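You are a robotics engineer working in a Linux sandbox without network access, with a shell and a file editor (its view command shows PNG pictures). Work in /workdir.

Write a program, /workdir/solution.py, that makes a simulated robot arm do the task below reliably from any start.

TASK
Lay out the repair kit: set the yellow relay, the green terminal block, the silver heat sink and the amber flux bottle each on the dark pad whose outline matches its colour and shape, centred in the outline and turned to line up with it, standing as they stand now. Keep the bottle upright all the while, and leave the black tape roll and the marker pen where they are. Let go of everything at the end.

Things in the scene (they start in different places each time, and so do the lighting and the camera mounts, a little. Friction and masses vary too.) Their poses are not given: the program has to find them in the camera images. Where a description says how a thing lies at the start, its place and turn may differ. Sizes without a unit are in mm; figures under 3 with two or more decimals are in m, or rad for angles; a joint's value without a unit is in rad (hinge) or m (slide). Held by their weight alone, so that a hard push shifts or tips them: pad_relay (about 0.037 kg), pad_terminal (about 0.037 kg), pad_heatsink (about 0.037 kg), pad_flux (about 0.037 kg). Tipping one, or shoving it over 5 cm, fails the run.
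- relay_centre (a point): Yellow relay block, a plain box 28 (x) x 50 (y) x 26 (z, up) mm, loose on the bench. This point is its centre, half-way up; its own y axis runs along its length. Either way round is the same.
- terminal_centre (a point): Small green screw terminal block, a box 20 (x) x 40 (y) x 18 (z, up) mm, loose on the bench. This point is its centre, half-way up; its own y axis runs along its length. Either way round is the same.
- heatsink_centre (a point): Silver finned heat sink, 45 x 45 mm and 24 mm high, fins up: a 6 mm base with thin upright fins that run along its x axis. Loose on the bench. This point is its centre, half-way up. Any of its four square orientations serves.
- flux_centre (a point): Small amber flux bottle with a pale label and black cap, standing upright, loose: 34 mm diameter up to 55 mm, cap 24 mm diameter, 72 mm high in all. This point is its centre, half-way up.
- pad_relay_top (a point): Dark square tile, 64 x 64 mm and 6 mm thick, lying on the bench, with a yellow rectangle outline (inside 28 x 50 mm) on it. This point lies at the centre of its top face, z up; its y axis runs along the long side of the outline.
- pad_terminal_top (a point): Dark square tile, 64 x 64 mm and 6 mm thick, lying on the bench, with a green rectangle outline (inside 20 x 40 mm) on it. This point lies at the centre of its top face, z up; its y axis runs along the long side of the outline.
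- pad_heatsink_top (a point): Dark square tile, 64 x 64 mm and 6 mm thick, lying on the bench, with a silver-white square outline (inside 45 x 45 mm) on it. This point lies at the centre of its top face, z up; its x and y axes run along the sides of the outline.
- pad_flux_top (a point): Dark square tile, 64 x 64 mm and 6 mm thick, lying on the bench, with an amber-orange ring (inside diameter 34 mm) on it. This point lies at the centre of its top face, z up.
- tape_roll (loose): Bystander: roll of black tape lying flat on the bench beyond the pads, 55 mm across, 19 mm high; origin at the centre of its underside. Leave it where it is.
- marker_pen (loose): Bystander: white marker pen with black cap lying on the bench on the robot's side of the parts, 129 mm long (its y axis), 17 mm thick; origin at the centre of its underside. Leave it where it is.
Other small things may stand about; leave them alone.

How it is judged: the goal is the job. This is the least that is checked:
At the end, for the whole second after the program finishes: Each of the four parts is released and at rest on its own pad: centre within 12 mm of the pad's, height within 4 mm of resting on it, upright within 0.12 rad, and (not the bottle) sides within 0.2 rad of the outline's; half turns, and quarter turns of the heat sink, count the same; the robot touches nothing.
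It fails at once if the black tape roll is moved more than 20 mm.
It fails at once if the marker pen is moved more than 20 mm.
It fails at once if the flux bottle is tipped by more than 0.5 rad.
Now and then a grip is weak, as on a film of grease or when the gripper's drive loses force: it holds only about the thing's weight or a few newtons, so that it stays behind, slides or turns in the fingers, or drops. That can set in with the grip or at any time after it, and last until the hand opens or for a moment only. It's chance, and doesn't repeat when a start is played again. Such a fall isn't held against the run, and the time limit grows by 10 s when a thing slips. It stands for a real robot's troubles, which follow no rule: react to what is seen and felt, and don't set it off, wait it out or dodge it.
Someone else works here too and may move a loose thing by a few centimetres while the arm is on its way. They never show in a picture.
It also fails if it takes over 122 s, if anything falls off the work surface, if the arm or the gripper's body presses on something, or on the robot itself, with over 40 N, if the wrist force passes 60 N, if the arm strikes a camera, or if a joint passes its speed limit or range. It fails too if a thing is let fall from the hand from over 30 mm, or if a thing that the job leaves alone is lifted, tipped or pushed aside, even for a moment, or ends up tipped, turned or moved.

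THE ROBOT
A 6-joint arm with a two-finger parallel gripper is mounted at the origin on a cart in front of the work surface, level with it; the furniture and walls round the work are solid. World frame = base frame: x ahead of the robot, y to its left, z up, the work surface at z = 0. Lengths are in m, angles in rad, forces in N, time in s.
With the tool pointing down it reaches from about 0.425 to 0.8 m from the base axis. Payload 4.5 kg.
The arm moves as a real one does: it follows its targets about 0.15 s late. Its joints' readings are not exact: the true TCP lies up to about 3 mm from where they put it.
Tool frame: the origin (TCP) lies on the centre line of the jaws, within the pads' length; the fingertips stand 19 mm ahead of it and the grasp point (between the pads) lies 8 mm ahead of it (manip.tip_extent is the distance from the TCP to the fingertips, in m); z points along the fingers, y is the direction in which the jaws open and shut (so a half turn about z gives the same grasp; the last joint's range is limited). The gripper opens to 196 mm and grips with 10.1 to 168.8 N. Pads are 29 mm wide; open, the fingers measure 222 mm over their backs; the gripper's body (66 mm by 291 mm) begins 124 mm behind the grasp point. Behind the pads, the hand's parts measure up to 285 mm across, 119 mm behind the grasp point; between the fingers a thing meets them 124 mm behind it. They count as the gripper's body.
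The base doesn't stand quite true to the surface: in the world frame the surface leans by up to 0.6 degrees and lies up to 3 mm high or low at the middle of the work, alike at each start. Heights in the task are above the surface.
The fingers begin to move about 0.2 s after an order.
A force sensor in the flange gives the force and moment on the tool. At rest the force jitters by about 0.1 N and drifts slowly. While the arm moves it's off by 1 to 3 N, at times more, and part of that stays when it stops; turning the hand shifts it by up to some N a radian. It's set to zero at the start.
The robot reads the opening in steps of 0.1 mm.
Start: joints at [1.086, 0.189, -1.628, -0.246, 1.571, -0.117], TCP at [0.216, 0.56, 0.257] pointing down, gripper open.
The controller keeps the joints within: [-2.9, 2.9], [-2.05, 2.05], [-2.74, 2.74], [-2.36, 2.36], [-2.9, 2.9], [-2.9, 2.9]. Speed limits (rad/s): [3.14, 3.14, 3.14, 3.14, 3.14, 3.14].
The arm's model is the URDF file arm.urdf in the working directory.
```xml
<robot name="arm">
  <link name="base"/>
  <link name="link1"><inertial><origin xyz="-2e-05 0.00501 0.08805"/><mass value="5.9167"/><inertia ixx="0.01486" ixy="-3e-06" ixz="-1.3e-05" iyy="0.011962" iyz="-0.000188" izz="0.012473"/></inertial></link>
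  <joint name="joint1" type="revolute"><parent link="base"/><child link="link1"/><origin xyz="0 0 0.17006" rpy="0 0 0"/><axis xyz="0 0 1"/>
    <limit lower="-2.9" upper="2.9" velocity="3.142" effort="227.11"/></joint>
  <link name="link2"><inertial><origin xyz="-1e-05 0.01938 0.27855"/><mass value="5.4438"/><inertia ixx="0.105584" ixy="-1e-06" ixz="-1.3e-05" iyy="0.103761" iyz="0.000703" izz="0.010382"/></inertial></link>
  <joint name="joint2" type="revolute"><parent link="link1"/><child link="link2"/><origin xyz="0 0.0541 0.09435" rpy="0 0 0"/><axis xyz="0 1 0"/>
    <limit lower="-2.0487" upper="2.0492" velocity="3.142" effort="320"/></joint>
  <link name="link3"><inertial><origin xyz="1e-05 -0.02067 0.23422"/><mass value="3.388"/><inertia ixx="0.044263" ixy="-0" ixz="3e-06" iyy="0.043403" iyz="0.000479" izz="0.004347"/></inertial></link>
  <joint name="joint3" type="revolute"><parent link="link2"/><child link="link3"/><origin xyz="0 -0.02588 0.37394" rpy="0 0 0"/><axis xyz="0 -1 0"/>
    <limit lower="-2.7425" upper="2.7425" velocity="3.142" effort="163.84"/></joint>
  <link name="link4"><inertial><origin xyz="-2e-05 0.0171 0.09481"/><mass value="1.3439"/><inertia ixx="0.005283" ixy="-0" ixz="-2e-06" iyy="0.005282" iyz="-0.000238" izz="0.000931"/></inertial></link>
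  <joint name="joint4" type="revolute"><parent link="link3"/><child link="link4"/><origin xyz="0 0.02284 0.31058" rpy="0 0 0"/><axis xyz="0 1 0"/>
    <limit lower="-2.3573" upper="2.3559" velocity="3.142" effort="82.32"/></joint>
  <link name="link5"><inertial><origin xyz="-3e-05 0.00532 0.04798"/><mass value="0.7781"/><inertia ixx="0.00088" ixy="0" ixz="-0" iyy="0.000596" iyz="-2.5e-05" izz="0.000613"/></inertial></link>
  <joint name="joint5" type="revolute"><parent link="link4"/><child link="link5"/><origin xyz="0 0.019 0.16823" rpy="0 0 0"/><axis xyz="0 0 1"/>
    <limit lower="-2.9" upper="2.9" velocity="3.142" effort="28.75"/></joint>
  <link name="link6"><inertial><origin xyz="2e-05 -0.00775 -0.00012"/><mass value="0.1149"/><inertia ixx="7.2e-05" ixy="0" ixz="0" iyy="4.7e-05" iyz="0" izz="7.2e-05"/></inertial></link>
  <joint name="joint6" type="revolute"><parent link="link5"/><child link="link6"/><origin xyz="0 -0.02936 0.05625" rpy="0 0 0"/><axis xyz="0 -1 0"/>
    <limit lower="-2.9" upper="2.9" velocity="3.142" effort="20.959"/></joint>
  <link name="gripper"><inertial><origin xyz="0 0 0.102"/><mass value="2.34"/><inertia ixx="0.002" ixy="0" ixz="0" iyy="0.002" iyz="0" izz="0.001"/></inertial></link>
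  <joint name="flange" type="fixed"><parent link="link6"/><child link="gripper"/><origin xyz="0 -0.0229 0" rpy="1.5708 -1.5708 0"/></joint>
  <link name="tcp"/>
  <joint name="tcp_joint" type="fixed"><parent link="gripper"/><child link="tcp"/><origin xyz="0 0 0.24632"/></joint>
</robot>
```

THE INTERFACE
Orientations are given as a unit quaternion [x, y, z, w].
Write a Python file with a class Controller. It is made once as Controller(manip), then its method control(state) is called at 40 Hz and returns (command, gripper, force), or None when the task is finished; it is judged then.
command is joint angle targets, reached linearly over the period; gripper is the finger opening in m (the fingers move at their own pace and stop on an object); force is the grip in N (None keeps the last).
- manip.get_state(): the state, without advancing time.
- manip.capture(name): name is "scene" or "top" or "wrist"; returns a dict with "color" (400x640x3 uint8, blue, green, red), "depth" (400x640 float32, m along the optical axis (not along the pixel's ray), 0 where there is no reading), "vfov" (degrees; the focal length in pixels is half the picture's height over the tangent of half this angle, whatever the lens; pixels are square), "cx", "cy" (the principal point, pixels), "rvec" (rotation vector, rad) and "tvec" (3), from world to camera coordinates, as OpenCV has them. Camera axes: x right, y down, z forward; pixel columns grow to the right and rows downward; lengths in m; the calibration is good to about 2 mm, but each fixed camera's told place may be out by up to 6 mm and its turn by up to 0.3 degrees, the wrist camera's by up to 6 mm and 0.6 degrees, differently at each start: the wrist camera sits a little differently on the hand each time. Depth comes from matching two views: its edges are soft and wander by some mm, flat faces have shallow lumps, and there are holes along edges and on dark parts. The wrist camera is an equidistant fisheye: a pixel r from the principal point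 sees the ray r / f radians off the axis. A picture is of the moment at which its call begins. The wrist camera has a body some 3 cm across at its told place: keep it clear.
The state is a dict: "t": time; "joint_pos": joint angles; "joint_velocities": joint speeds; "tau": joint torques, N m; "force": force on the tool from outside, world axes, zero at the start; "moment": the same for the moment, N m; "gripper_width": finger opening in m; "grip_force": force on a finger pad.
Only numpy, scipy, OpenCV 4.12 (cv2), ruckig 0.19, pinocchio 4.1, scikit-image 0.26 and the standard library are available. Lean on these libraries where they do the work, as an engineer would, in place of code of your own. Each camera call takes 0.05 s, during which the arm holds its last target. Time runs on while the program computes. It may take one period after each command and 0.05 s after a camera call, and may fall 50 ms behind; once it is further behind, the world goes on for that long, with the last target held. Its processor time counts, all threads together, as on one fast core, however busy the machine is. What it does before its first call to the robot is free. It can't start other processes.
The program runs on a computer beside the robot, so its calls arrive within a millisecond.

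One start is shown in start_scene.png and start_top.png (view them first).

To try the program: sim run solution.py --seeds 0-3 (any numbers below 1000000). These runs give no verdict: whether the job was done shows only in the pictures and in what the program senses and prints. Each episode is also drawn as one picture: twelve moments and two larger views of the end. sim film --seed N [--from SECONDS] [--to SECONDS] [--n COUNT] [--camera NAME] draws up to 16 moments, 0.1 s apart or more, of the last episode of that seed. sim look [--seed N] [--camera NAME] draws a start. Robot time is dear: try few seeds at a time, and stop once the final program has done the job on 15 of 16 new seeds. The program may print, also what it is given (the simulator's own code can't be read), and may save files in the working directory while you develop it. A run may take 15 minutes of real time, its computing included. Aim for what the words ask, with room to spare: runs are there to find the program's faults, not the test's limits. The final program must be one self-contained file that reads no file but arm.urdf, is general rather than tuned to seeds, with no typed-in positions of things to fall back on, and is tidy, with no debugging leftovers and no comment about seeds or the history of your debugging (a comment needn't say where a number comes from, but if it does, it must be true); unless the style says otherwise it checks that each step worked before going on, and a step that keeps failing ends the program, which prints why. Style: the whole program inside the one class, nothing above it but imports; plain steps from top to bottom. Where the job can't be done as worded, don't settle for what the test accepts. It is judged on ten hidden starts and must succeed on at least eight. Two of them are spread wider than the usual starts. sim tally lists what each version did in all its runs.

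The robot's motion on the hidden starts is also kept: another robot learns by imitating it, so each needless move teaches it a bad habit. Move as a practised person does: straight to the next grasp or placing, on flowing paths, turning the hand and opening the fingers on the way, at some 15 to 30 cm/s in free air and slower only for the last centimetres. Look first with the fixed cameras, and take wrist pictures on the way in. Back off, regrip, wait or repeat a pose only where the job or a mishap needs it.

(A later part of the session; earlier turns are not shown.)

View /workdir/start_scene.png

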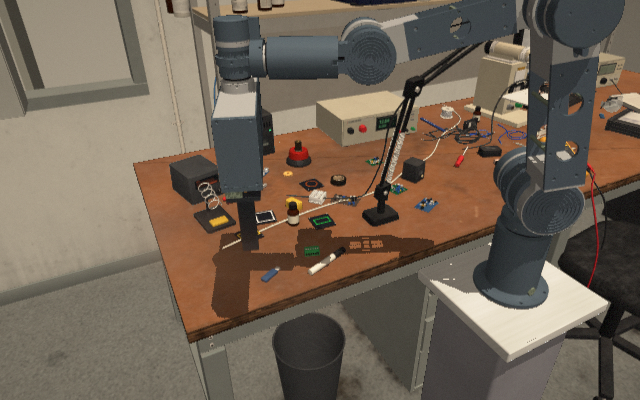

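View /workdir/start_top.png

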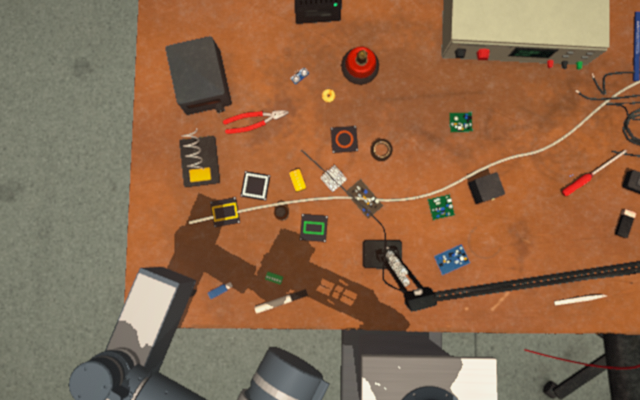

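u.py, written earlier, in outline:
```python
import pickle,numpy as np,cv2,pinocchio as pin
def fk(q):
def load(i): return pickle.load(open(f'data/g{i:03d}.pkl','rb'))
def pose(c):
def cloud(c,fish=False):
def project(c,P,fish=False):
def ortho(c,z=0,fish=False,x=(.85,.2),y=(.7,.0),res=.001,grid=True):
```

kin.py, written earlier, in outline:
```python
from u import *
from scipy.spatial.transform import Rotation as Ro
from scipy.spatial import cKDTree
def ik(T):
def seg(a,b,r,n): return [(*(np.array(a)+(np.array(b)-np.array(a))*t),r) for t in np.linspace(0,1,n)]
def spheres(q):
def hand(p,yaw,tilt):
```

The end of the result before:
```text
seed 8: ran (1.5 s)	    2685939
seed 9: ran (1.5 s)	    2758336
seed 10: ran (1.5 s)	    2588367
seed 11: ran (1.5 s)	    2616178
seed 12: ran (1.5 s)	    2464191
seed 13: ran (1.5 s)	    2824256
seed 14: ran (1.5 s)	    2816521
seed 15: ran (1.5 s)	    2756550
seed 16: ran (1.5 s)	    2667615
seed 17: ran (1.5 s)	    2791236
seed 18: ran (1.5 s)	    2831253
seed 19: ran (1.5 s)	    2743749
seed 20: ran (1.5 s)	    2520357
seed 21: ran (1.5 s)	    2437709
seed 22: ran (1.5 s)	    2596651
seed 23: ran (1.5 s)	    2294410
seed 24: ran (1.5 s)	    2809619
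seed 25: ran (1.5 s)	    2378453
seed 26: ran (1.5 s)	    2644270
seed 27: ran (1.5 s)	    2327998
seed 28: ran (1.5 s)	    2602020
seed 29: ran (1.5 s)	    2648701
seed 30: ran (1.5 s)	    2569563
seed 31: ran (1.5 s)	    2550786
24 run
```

```bash
cd /workdir; python3 - <<'E'
import os
m={8:2685939,9:2758336,10:2588367,11:2616178,12:2464191,13:2824256,14:2816521,15:2756550,16:2667615,17:2791236,18:2831253,19:2743749,20:2520357,21:2437709,22:2596651,23:2294410,24:2809619,25:2378453,26:2644270,27:2327998,28:2602020,29:2648701,30:2569563,31:2550786}
for k,v in m.items(): os.rename(f'data/h{v}.pkl',f'data/g{k:03d}.pkl')
os.rename('data/g003.pkl','data/t');os.rename('data/g002.pkl','data/g003.pkl');os.rename('data/g001.pkl','data/g002.pkl');os.rename('data/t','data/g001.pkl')
from u import *
cv2.imwrite('m.png',tile([ortho(load(i)['top'],.006,x=(.78,.2),y=(.63,.03),res=.00175) for i in range(8,32)],6))
from kin import *
lamp=np.array(seg((.385,.115,.02),(.385,.115,.12),.02,8)+seg((.39,.115,.12),(.32,.105,.42),.016,30)+seg((.315,.10,.425),(.375,-.22,.52),.022,30))
B=[(3,'b',(0,0,.155),(.035,.035,.155)),(3,'c',(0,.007,.31058),(.046,.083)),(3,'c',(0,.015,0),(.052,.11)),(2,'b',(0,.045,.2),(.037,.03,.17)),(4,'b',(0,.019,.14),(.033,.033,.1))]
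def clr(q):
    T=fk(q);o=9
    for j,k,c,h in B+[(0,'b',(0,0,-.18),(.033,.146,.065))]:
        M=data.oMi[j].homogeneous if j else T
        L=(lamp[:,:3]-M[:3,3])@M[:3,:3]-c
        e=abs(L)-h if k=='b' else np.c_[np.hypot(L[:,0],L[:,2]),abs(L[:,1])]-h
        o=min(o,(np.linalg.norm(np.maximum(e,0),axis=1)+np.minimum(e.max(1),0)-lamp[:,3]).min())
    return o
print('rows x, cols y; tool-down clearance / least tilt (yaw 90) for 10 mm')
ys=np.arange(.45,.1,-.05);print('    ',*['%9.2f'%y for y in ys])
for x in np.arange(.7,.3,-.05):
  row=[]
  for y in ys:
    def c(t):
      r=[ik(hand((x,y,z),np.pi/2,np.radians(t))) for z in (.025,.1)]
      return -1 if any(q is None for q in r) else min(map(clr,r))
    ok=[t for t in range(0,70,5) if c(t)>.01]
    row.append('%5d/%3s'%(c(0)*1000,ok[0] if ok else '--'))
  print('%.2f'%x,*row)
E
```

View /workdir/m.png

```text
rows x, cols y; tool-down clearance / least tilt (yaw 90) for 10 mm
          0.45      0.40      0.35      0.30      0.25      0.20      0.15
0.70   -29/ --   -25/ --   -12/ --   -17/ --   -23/ --   -27/ --   -35/ --
0.65    -6/ 20     9/ 30     1/  5   -19/ 15   -31/ 25   -39/ 35   -46/ --
0.60    26/  0    31/  0    10/  0   -11/ 10   -35/ 20   -53/ 30   -45/ 45
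0.55    56/  0    42/  0     6/  5   -22/ 10   -45/ 20   -58/ 30   -57/ 40
0.50    71/  0    32/  0    -2/  5   -30/ 15   -50/ 25   -34/ 35   -32/ 45
0.45    68/  0    31/  0     5/  5   -20/ 15   -16/ 25     4/ 35   -28/ 45
0.40    70/  0    44/  0    21/  0     0/ 10    20/  0    14/  0   -22/ 15
0.35    82/  0    62/  0    39/  0    35/  0    60/  0    27/  0   -13/ 15
```

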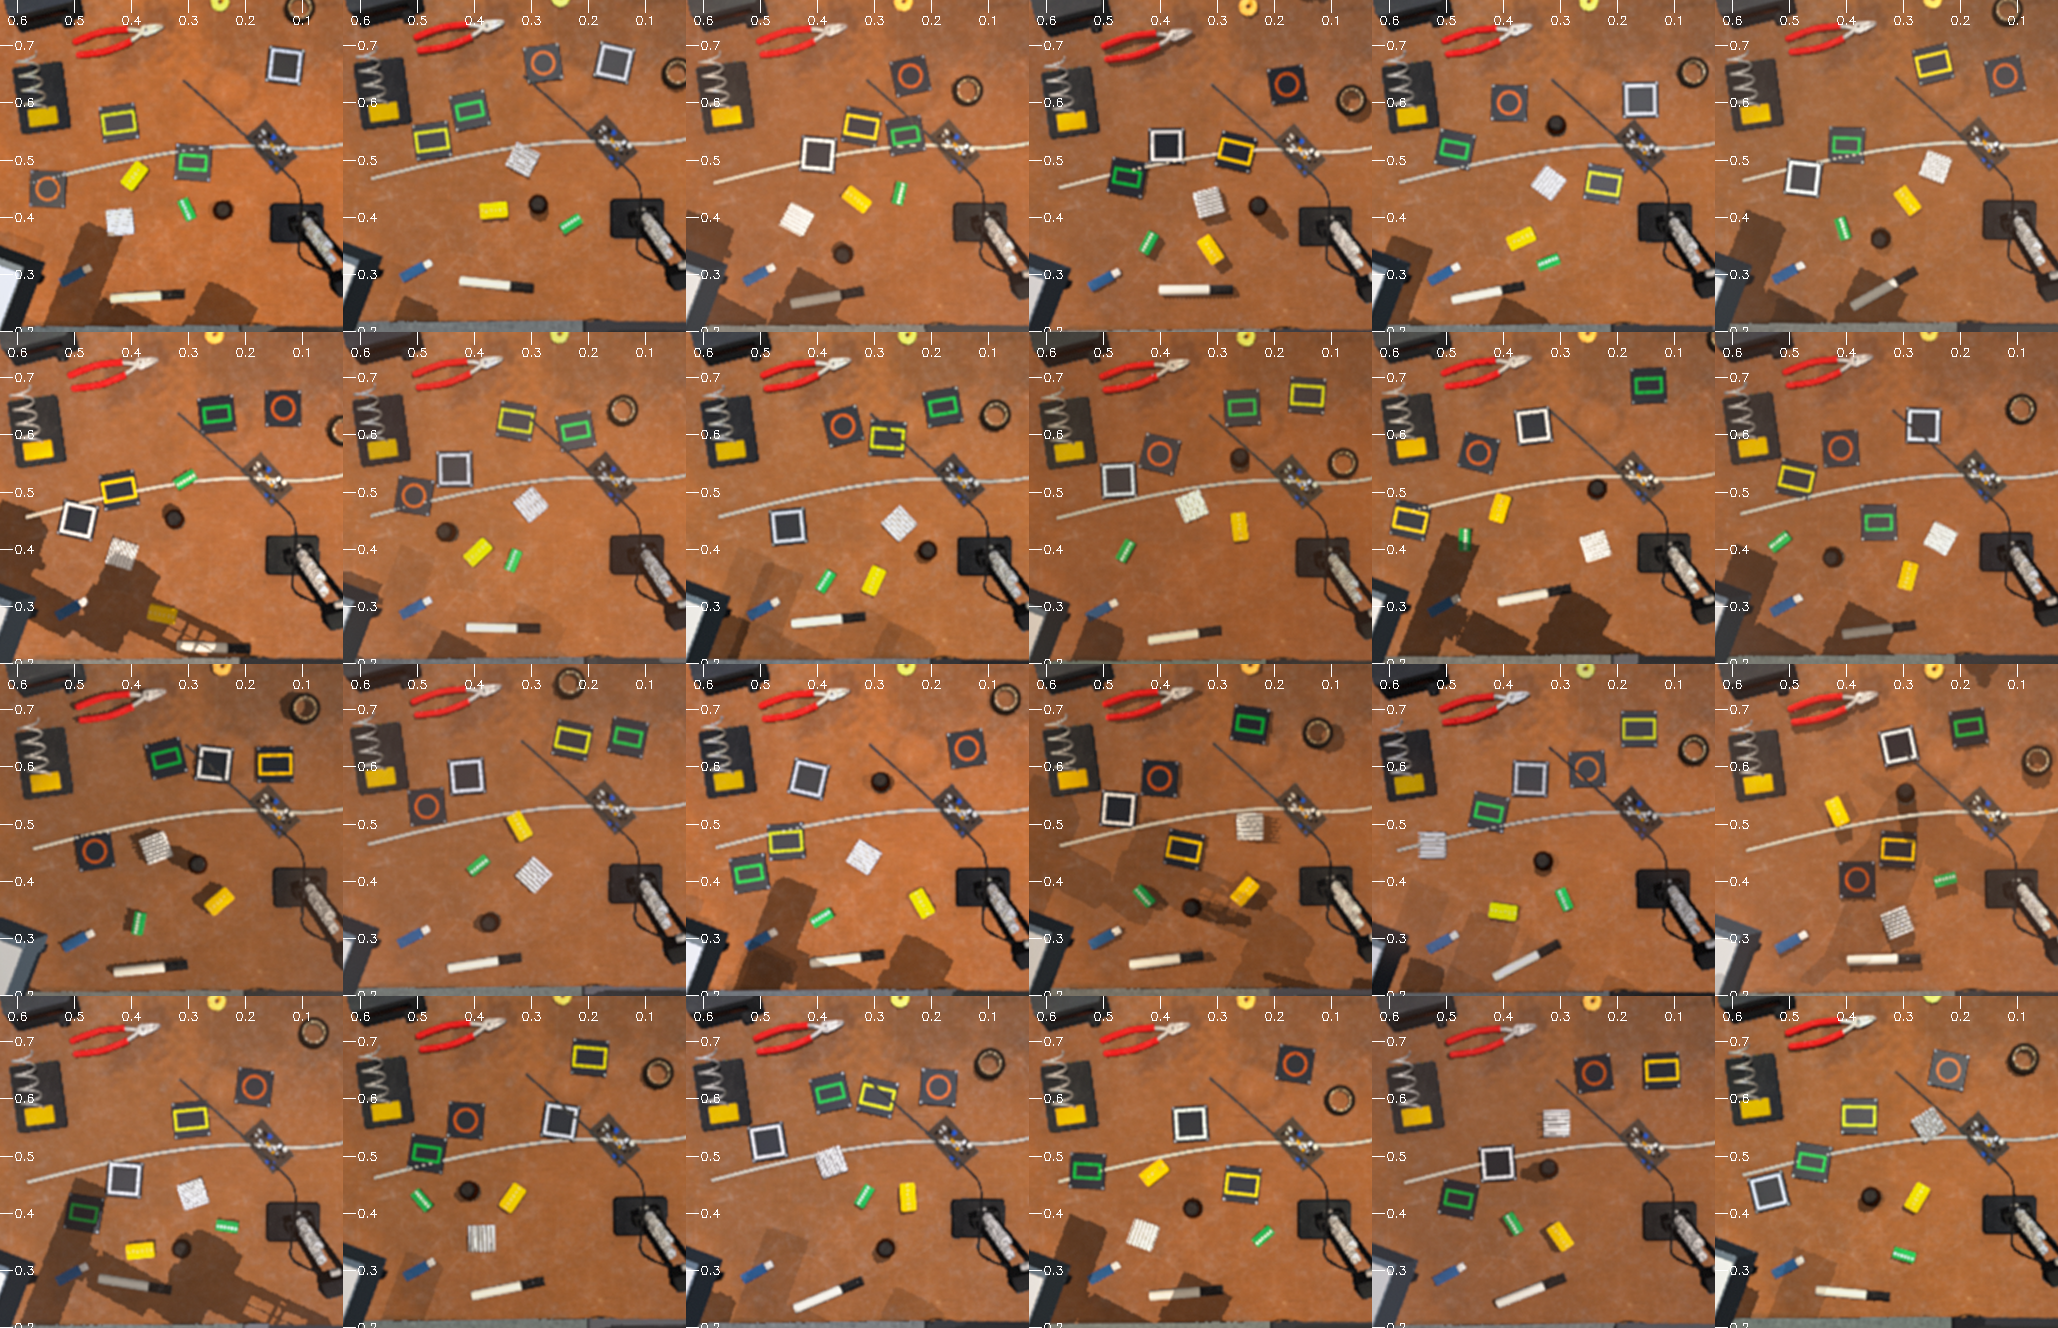

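```bash
cd /workdir; python3 - <<'E'
from u import *
out=[]
for i in (0,6,14,26,11,23):
    im=ortho(load(i)['top'],.006,x=(.72,.25),y=(.62,.05),res=.0015,grid=False)
    b,g,r=np.moveaxis(im.astype('f4'),2,0);m=im.max(2)+8.
    ch=[(np.minimum(r,g)-b)/m,(g-r)/m,(r-b)/m,b/255]
    out.append(np.hstack([im]+[cv2.applyColorMap(np.clip(c*255,0,255).astype('u1'),cv2.COLORMAP_TURBO) for c in ch]))
cv2.imwrite('m.png',np.vstack(out))
cv2.imwrite('m2.png',tile([cv2.resize(load(i)['top']['color'][120:300,220:400],None,fx=4,fy=4,interpolation=0) for i in (0,6)],2))
E
```

View /workdir/m.png

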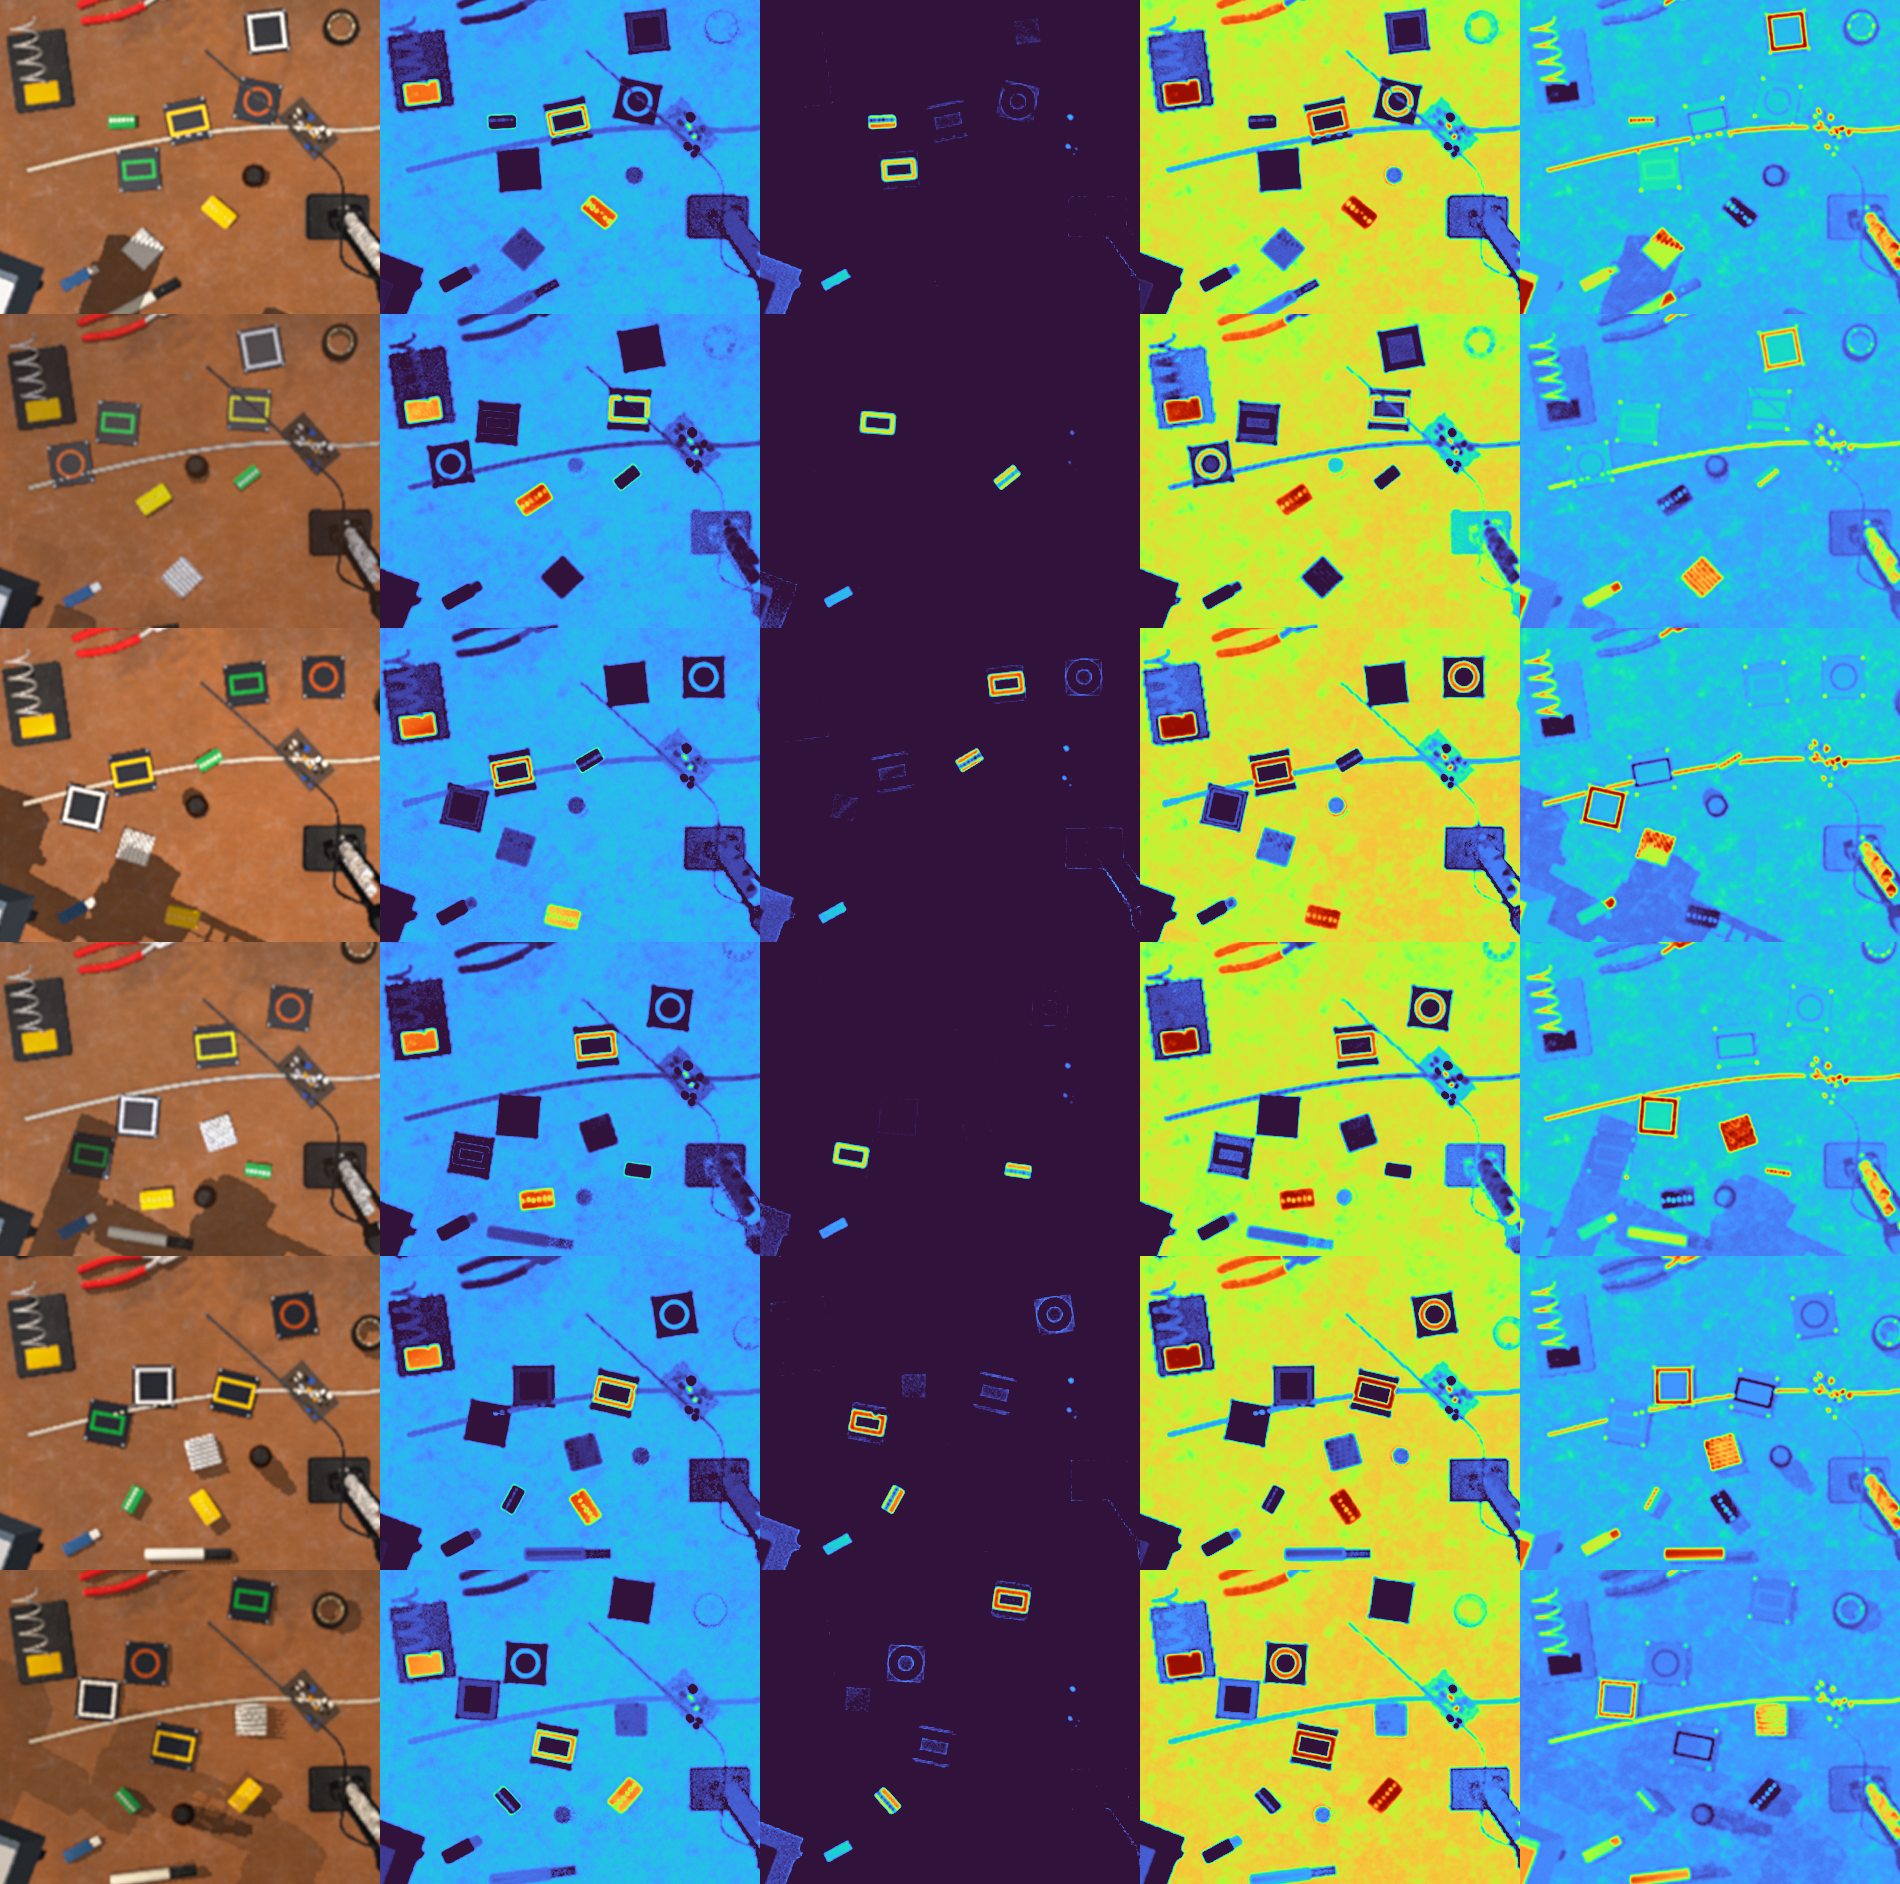

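```bash
cd /workdir; cat > dev1.py <<'E'
import pickle, numpy as np, pinocchio as pin
class Controller:
    def __init__(s, manip):
        s.m=manip; s.model=pin.buildModelFromUrdf('arm.urdf'); s.data=s.model.createData(); s.f=s.model.getFrameId('tcp')
        s.g=None; s.log=[]; s.pics=[]; s.w=.196; s.F=25
    def fk(s,q):
        pin.framesForwardKinematics(s.model,s.data,np.array(q)); return s.data.oMf[s.f].copy()
    def ik(s,p):
        T=pin.SE3(pin.rpy.rpyToMatrix(np.pi,0,p[3]),np.array(p[:3])); q=s.q.copy()
        for _ in range(6):
            e=pin.log6(s.fk(q).actInv(T)).vector
            q=q+np.linalg.solve(pin.computeFrameJacobian(s.model,s.data,q,s.f),e)
        return q
    def control(s,st):
        s.st=st
        if s.g is None: s.g=s.run()
        r=next(s.g,None)
        if r is None: pickle.dump((s.log,s.pics),open('data/dev1.pkl','wb')); return None
        s.log.append((st,s.p.copy(),s.q.copy(),s.w)); return s.q,s.w,s.F
    def res(s): return s.st['tau']-pin.computeGeneralizedGravity(s.model,s.data,s.st['joint_pos'])
    def go(s,p,T,guard=False,shots=()):
        a=s.p.copy(); n=int(T*40); r0=None
        for i in range(1,n+1):
            u=i/n; u=u*u*(3-2*u); s.p=a+(np.array(p)-a)*u; s.q=s.ik(s.p); yield 1
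            if i in shots: s.pic('moving')
            if guard and i>25:
                r=s.res(); r0=r if r0 is None else r0+(r-r0)*.02
                if abs(r-r0)[:3].max()>4: print('GUARD',s.st['t'],s.p,r-r0); return True
    def wait(s,T):
        for _ in range(int(T*40)): yield 1
    def pic(s,tag):
        st=s.m.get_state(); s.pics.append((tag,st,s.m.capture('wrist')))
    def run(s):
        s.q=s.st['joint_pos'].copy(); T=s.fk(s.q); s.p=np.r_[T.translation,np.arctan2(T.rotation[1,0],T.rotation[0,0])]
        s.w=.06
        yield from s.go((.5385,.437,.13,1.57),1.8,shots=(40,55)); yield from s.wait(.3); s.pic('term13')
        yield from s.go((.5385,.437,.06,1.57),.6); yield from s.wait(.3); s.pic('term6')
        yield from s.go((.5385,.437,.023,1.57),.6); yield from s.wait(.3); s.pic('term2')
        s.w=0; yield from s.wait(1.2); s.pic('held')
        yield from s.go((.5385,.437,.07,1.57),.6); s.pic('lift')
        yield from s.go((.4665,.4115,.07,1.57),.8,shots=(20,)); yield from s.wait(.3); s.pic('overpad')
        yield from s.go((.4665,.4115,.036,1.57),.5)
        f0=s.st['force'][2]
        for i in range(60):
            s.p[2]-=.01/40; s.q=s.ik(s.p); yield 1
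            if s.st['force'][2]-f0>4: print('touch',s.p); break
        yield from s.wait(.4); s.pic('down')
        s.w=.06; yield from s.wait(.8)
        yield from s.go((.4665,.4115,.11,1.57),.6); s.pic('placed')
        s.w=.075
        yield from s.go((.348,.4055,.11,.7),1.,shots=(25,)); yield from s.wait(.2); s.pic('heat11')
        yield from s.go((.348,.4055,.06,.7),.5); yield from s.wait(.2); s.pic('heat6')
        yield from s.go((.36,.33,.13,.0),1.); s.pic('relay')
        yield from s.go((.50,.40,.13,.0),1.); s.pic('pads')
        hit=yield from s.go((.57,.235,.12,.0),9,guard=True)
        s.pic('behind'); s.pics.append(('scene',s.st,s.m.capture('scene')))
        if not hit:
            yield from s.go((.4575,.239,.12,.0),1.5,guard=True); yield from s.wait(.2); s.pic('bottle')
E
sim run dev1.py --seeds 0; python3 - <<'E'
from u import *
log,pics=pickle.load(open('data/dev1.pkl','rb'))
ims=[]
for t,s,c in pics:
    im=c['color'].copy();cv2.putText(im,t,(5,390),0,.7,(255,255,255));ims.append(im)
cv2.imwrite('m.png',tile(ims,3))
for s,p,q,w in log[::8]:
    print('%.2f'%s['t'],p,(fk(s['joint_pos'])[:3,3]-p[:3]),s['force'].round(1),(s['tau']-pin.computeGeneralizedGravity(model,data,s['joint_pos']))[:4].round(1),'%.4f %.1f'%(s['gripper_width'],s['grip_force']))
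E
```

View /workdir/m.png

```text
seed 0: stopped at 13.92 s: the arm or the gripper's body pressed on something with over 40 N (arm forearm on the_arm lamp_c3) (13.92 s)
  peaks (forces smoothed over 0.04 s; joint_speed as a share of its limit): {'wrist_N': 11.1, 'joint_speed': 0.46}
  printed:
    touch [0.4665  0.4115  0.02775 1.57   ]
seed 0 drawn, picture: /workdir/pics/film_33_0.png
1 run
Traceback (most recent call last):
  File "<stdin>", line 2, in <module>
FileNotFoundError: [Errno 2] No such file or directory: 'data/dev1.pkl'
```

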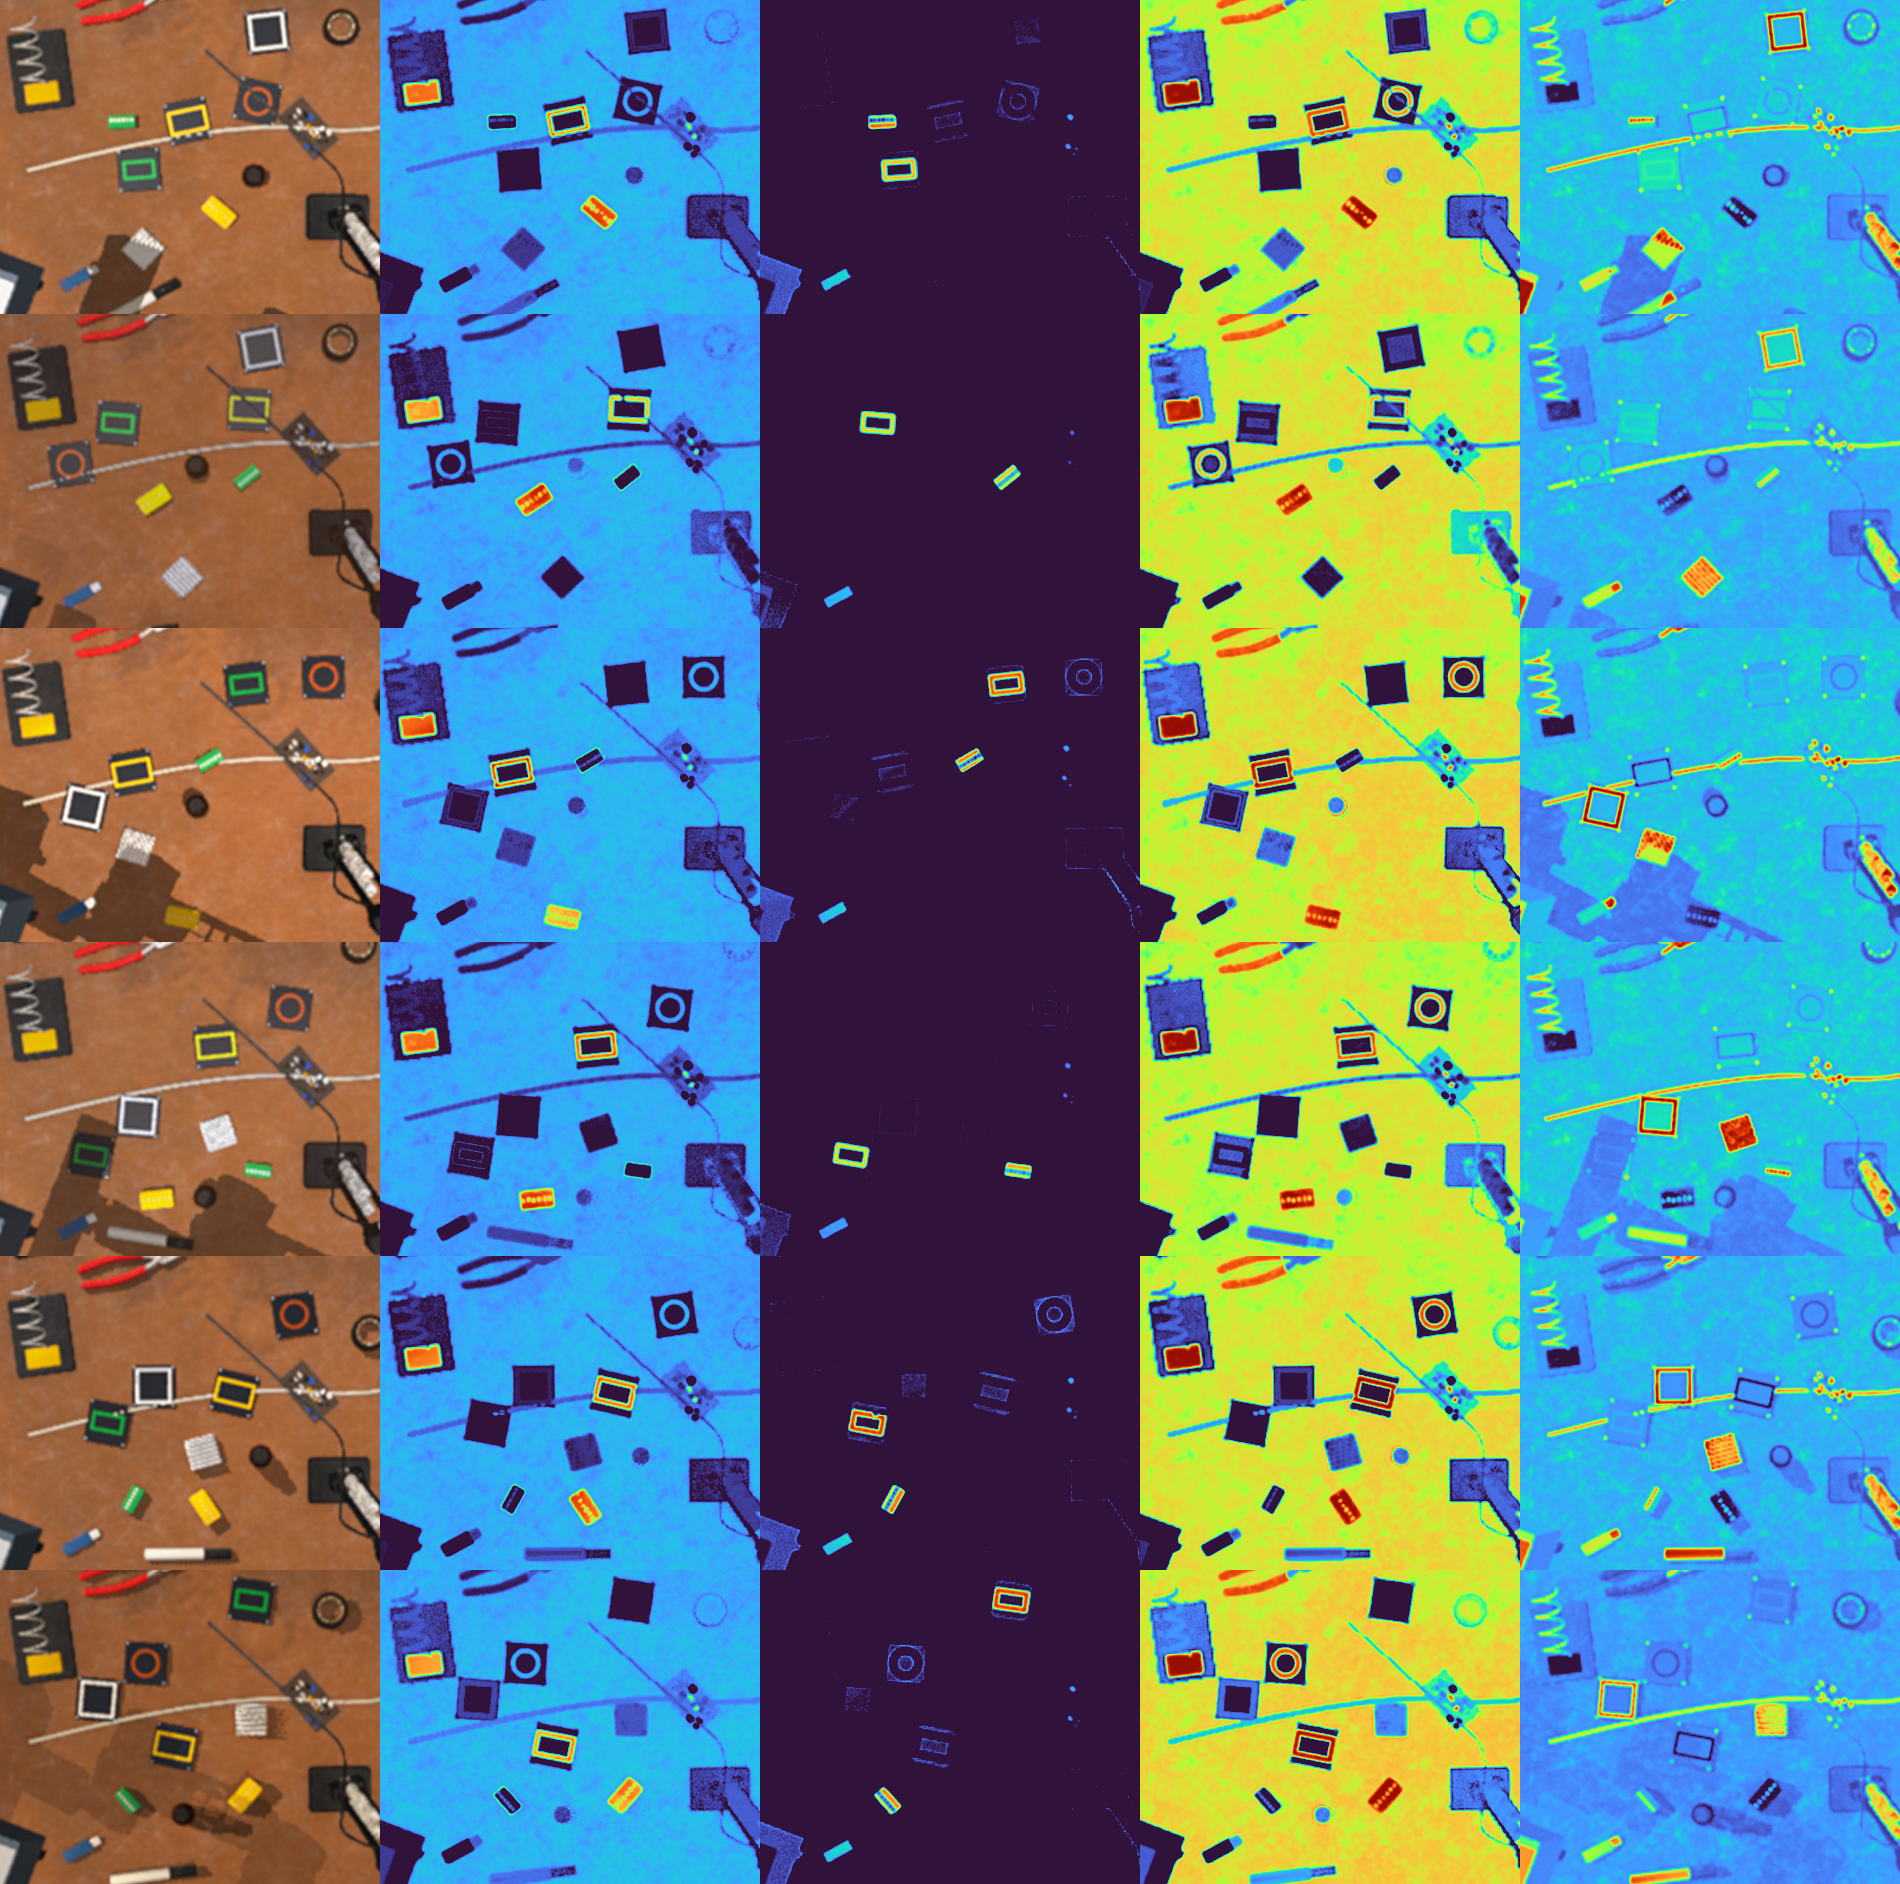

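View /workdir/pics/film_33_0.png

```bash
cd /workdir; sim film --seed 0 --from 13.4 --to 13.92 --n 4 --camera top; sim film --seed 0 --from 3 --to 13 --n 16 --camera wrist
```

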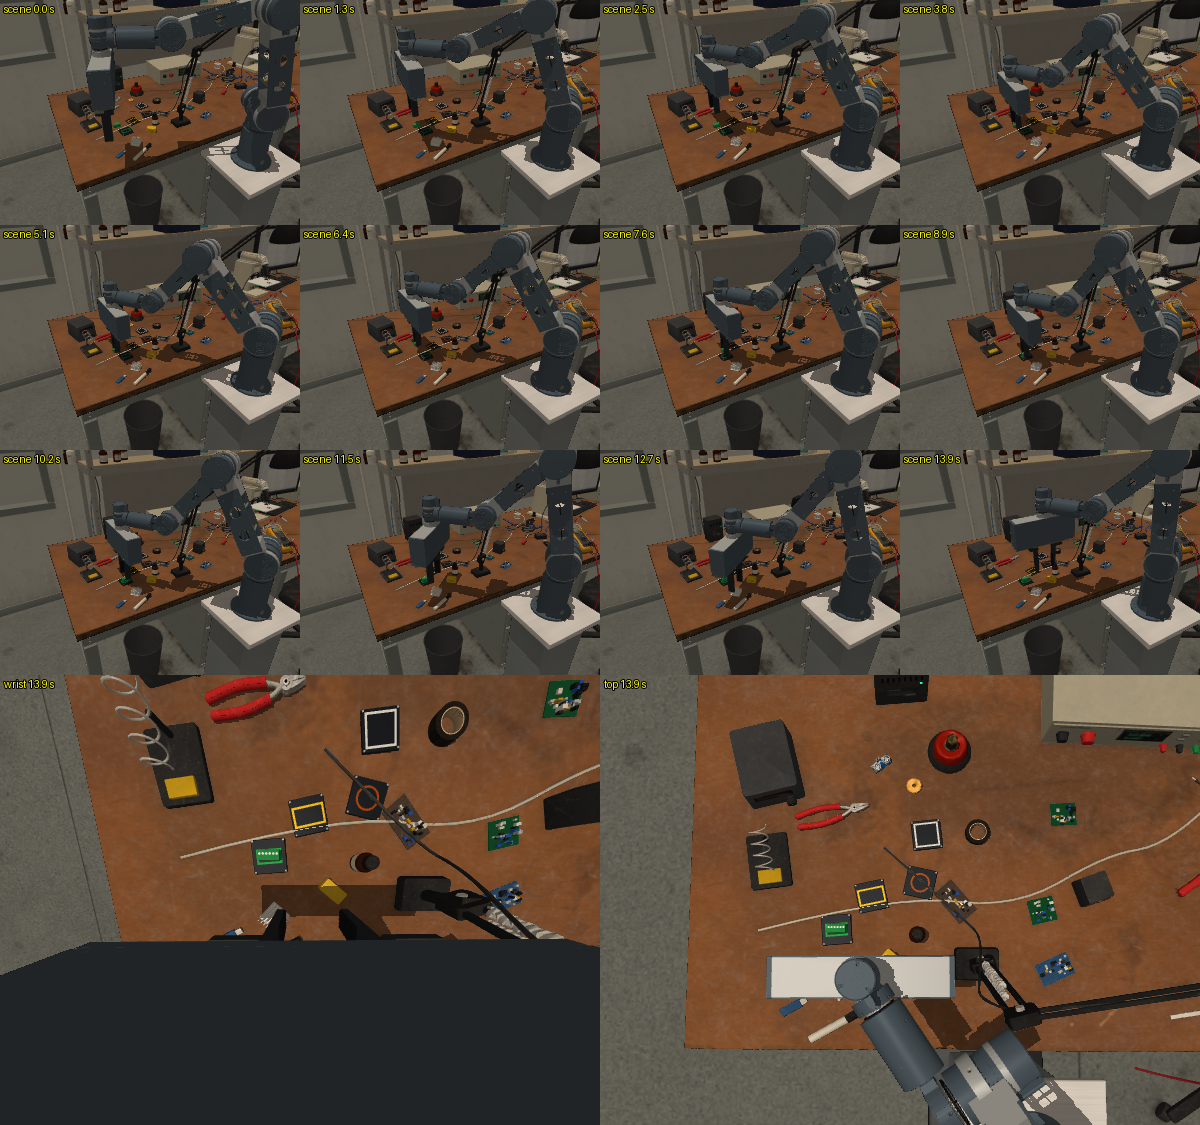

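```text
picture: /workdir/pics/part_0_0.png
picture: /workdir/pics/part_1_0.png
```

View /workdir/pics/part_0_0.png

View /workdir/pics/part_1_0.png

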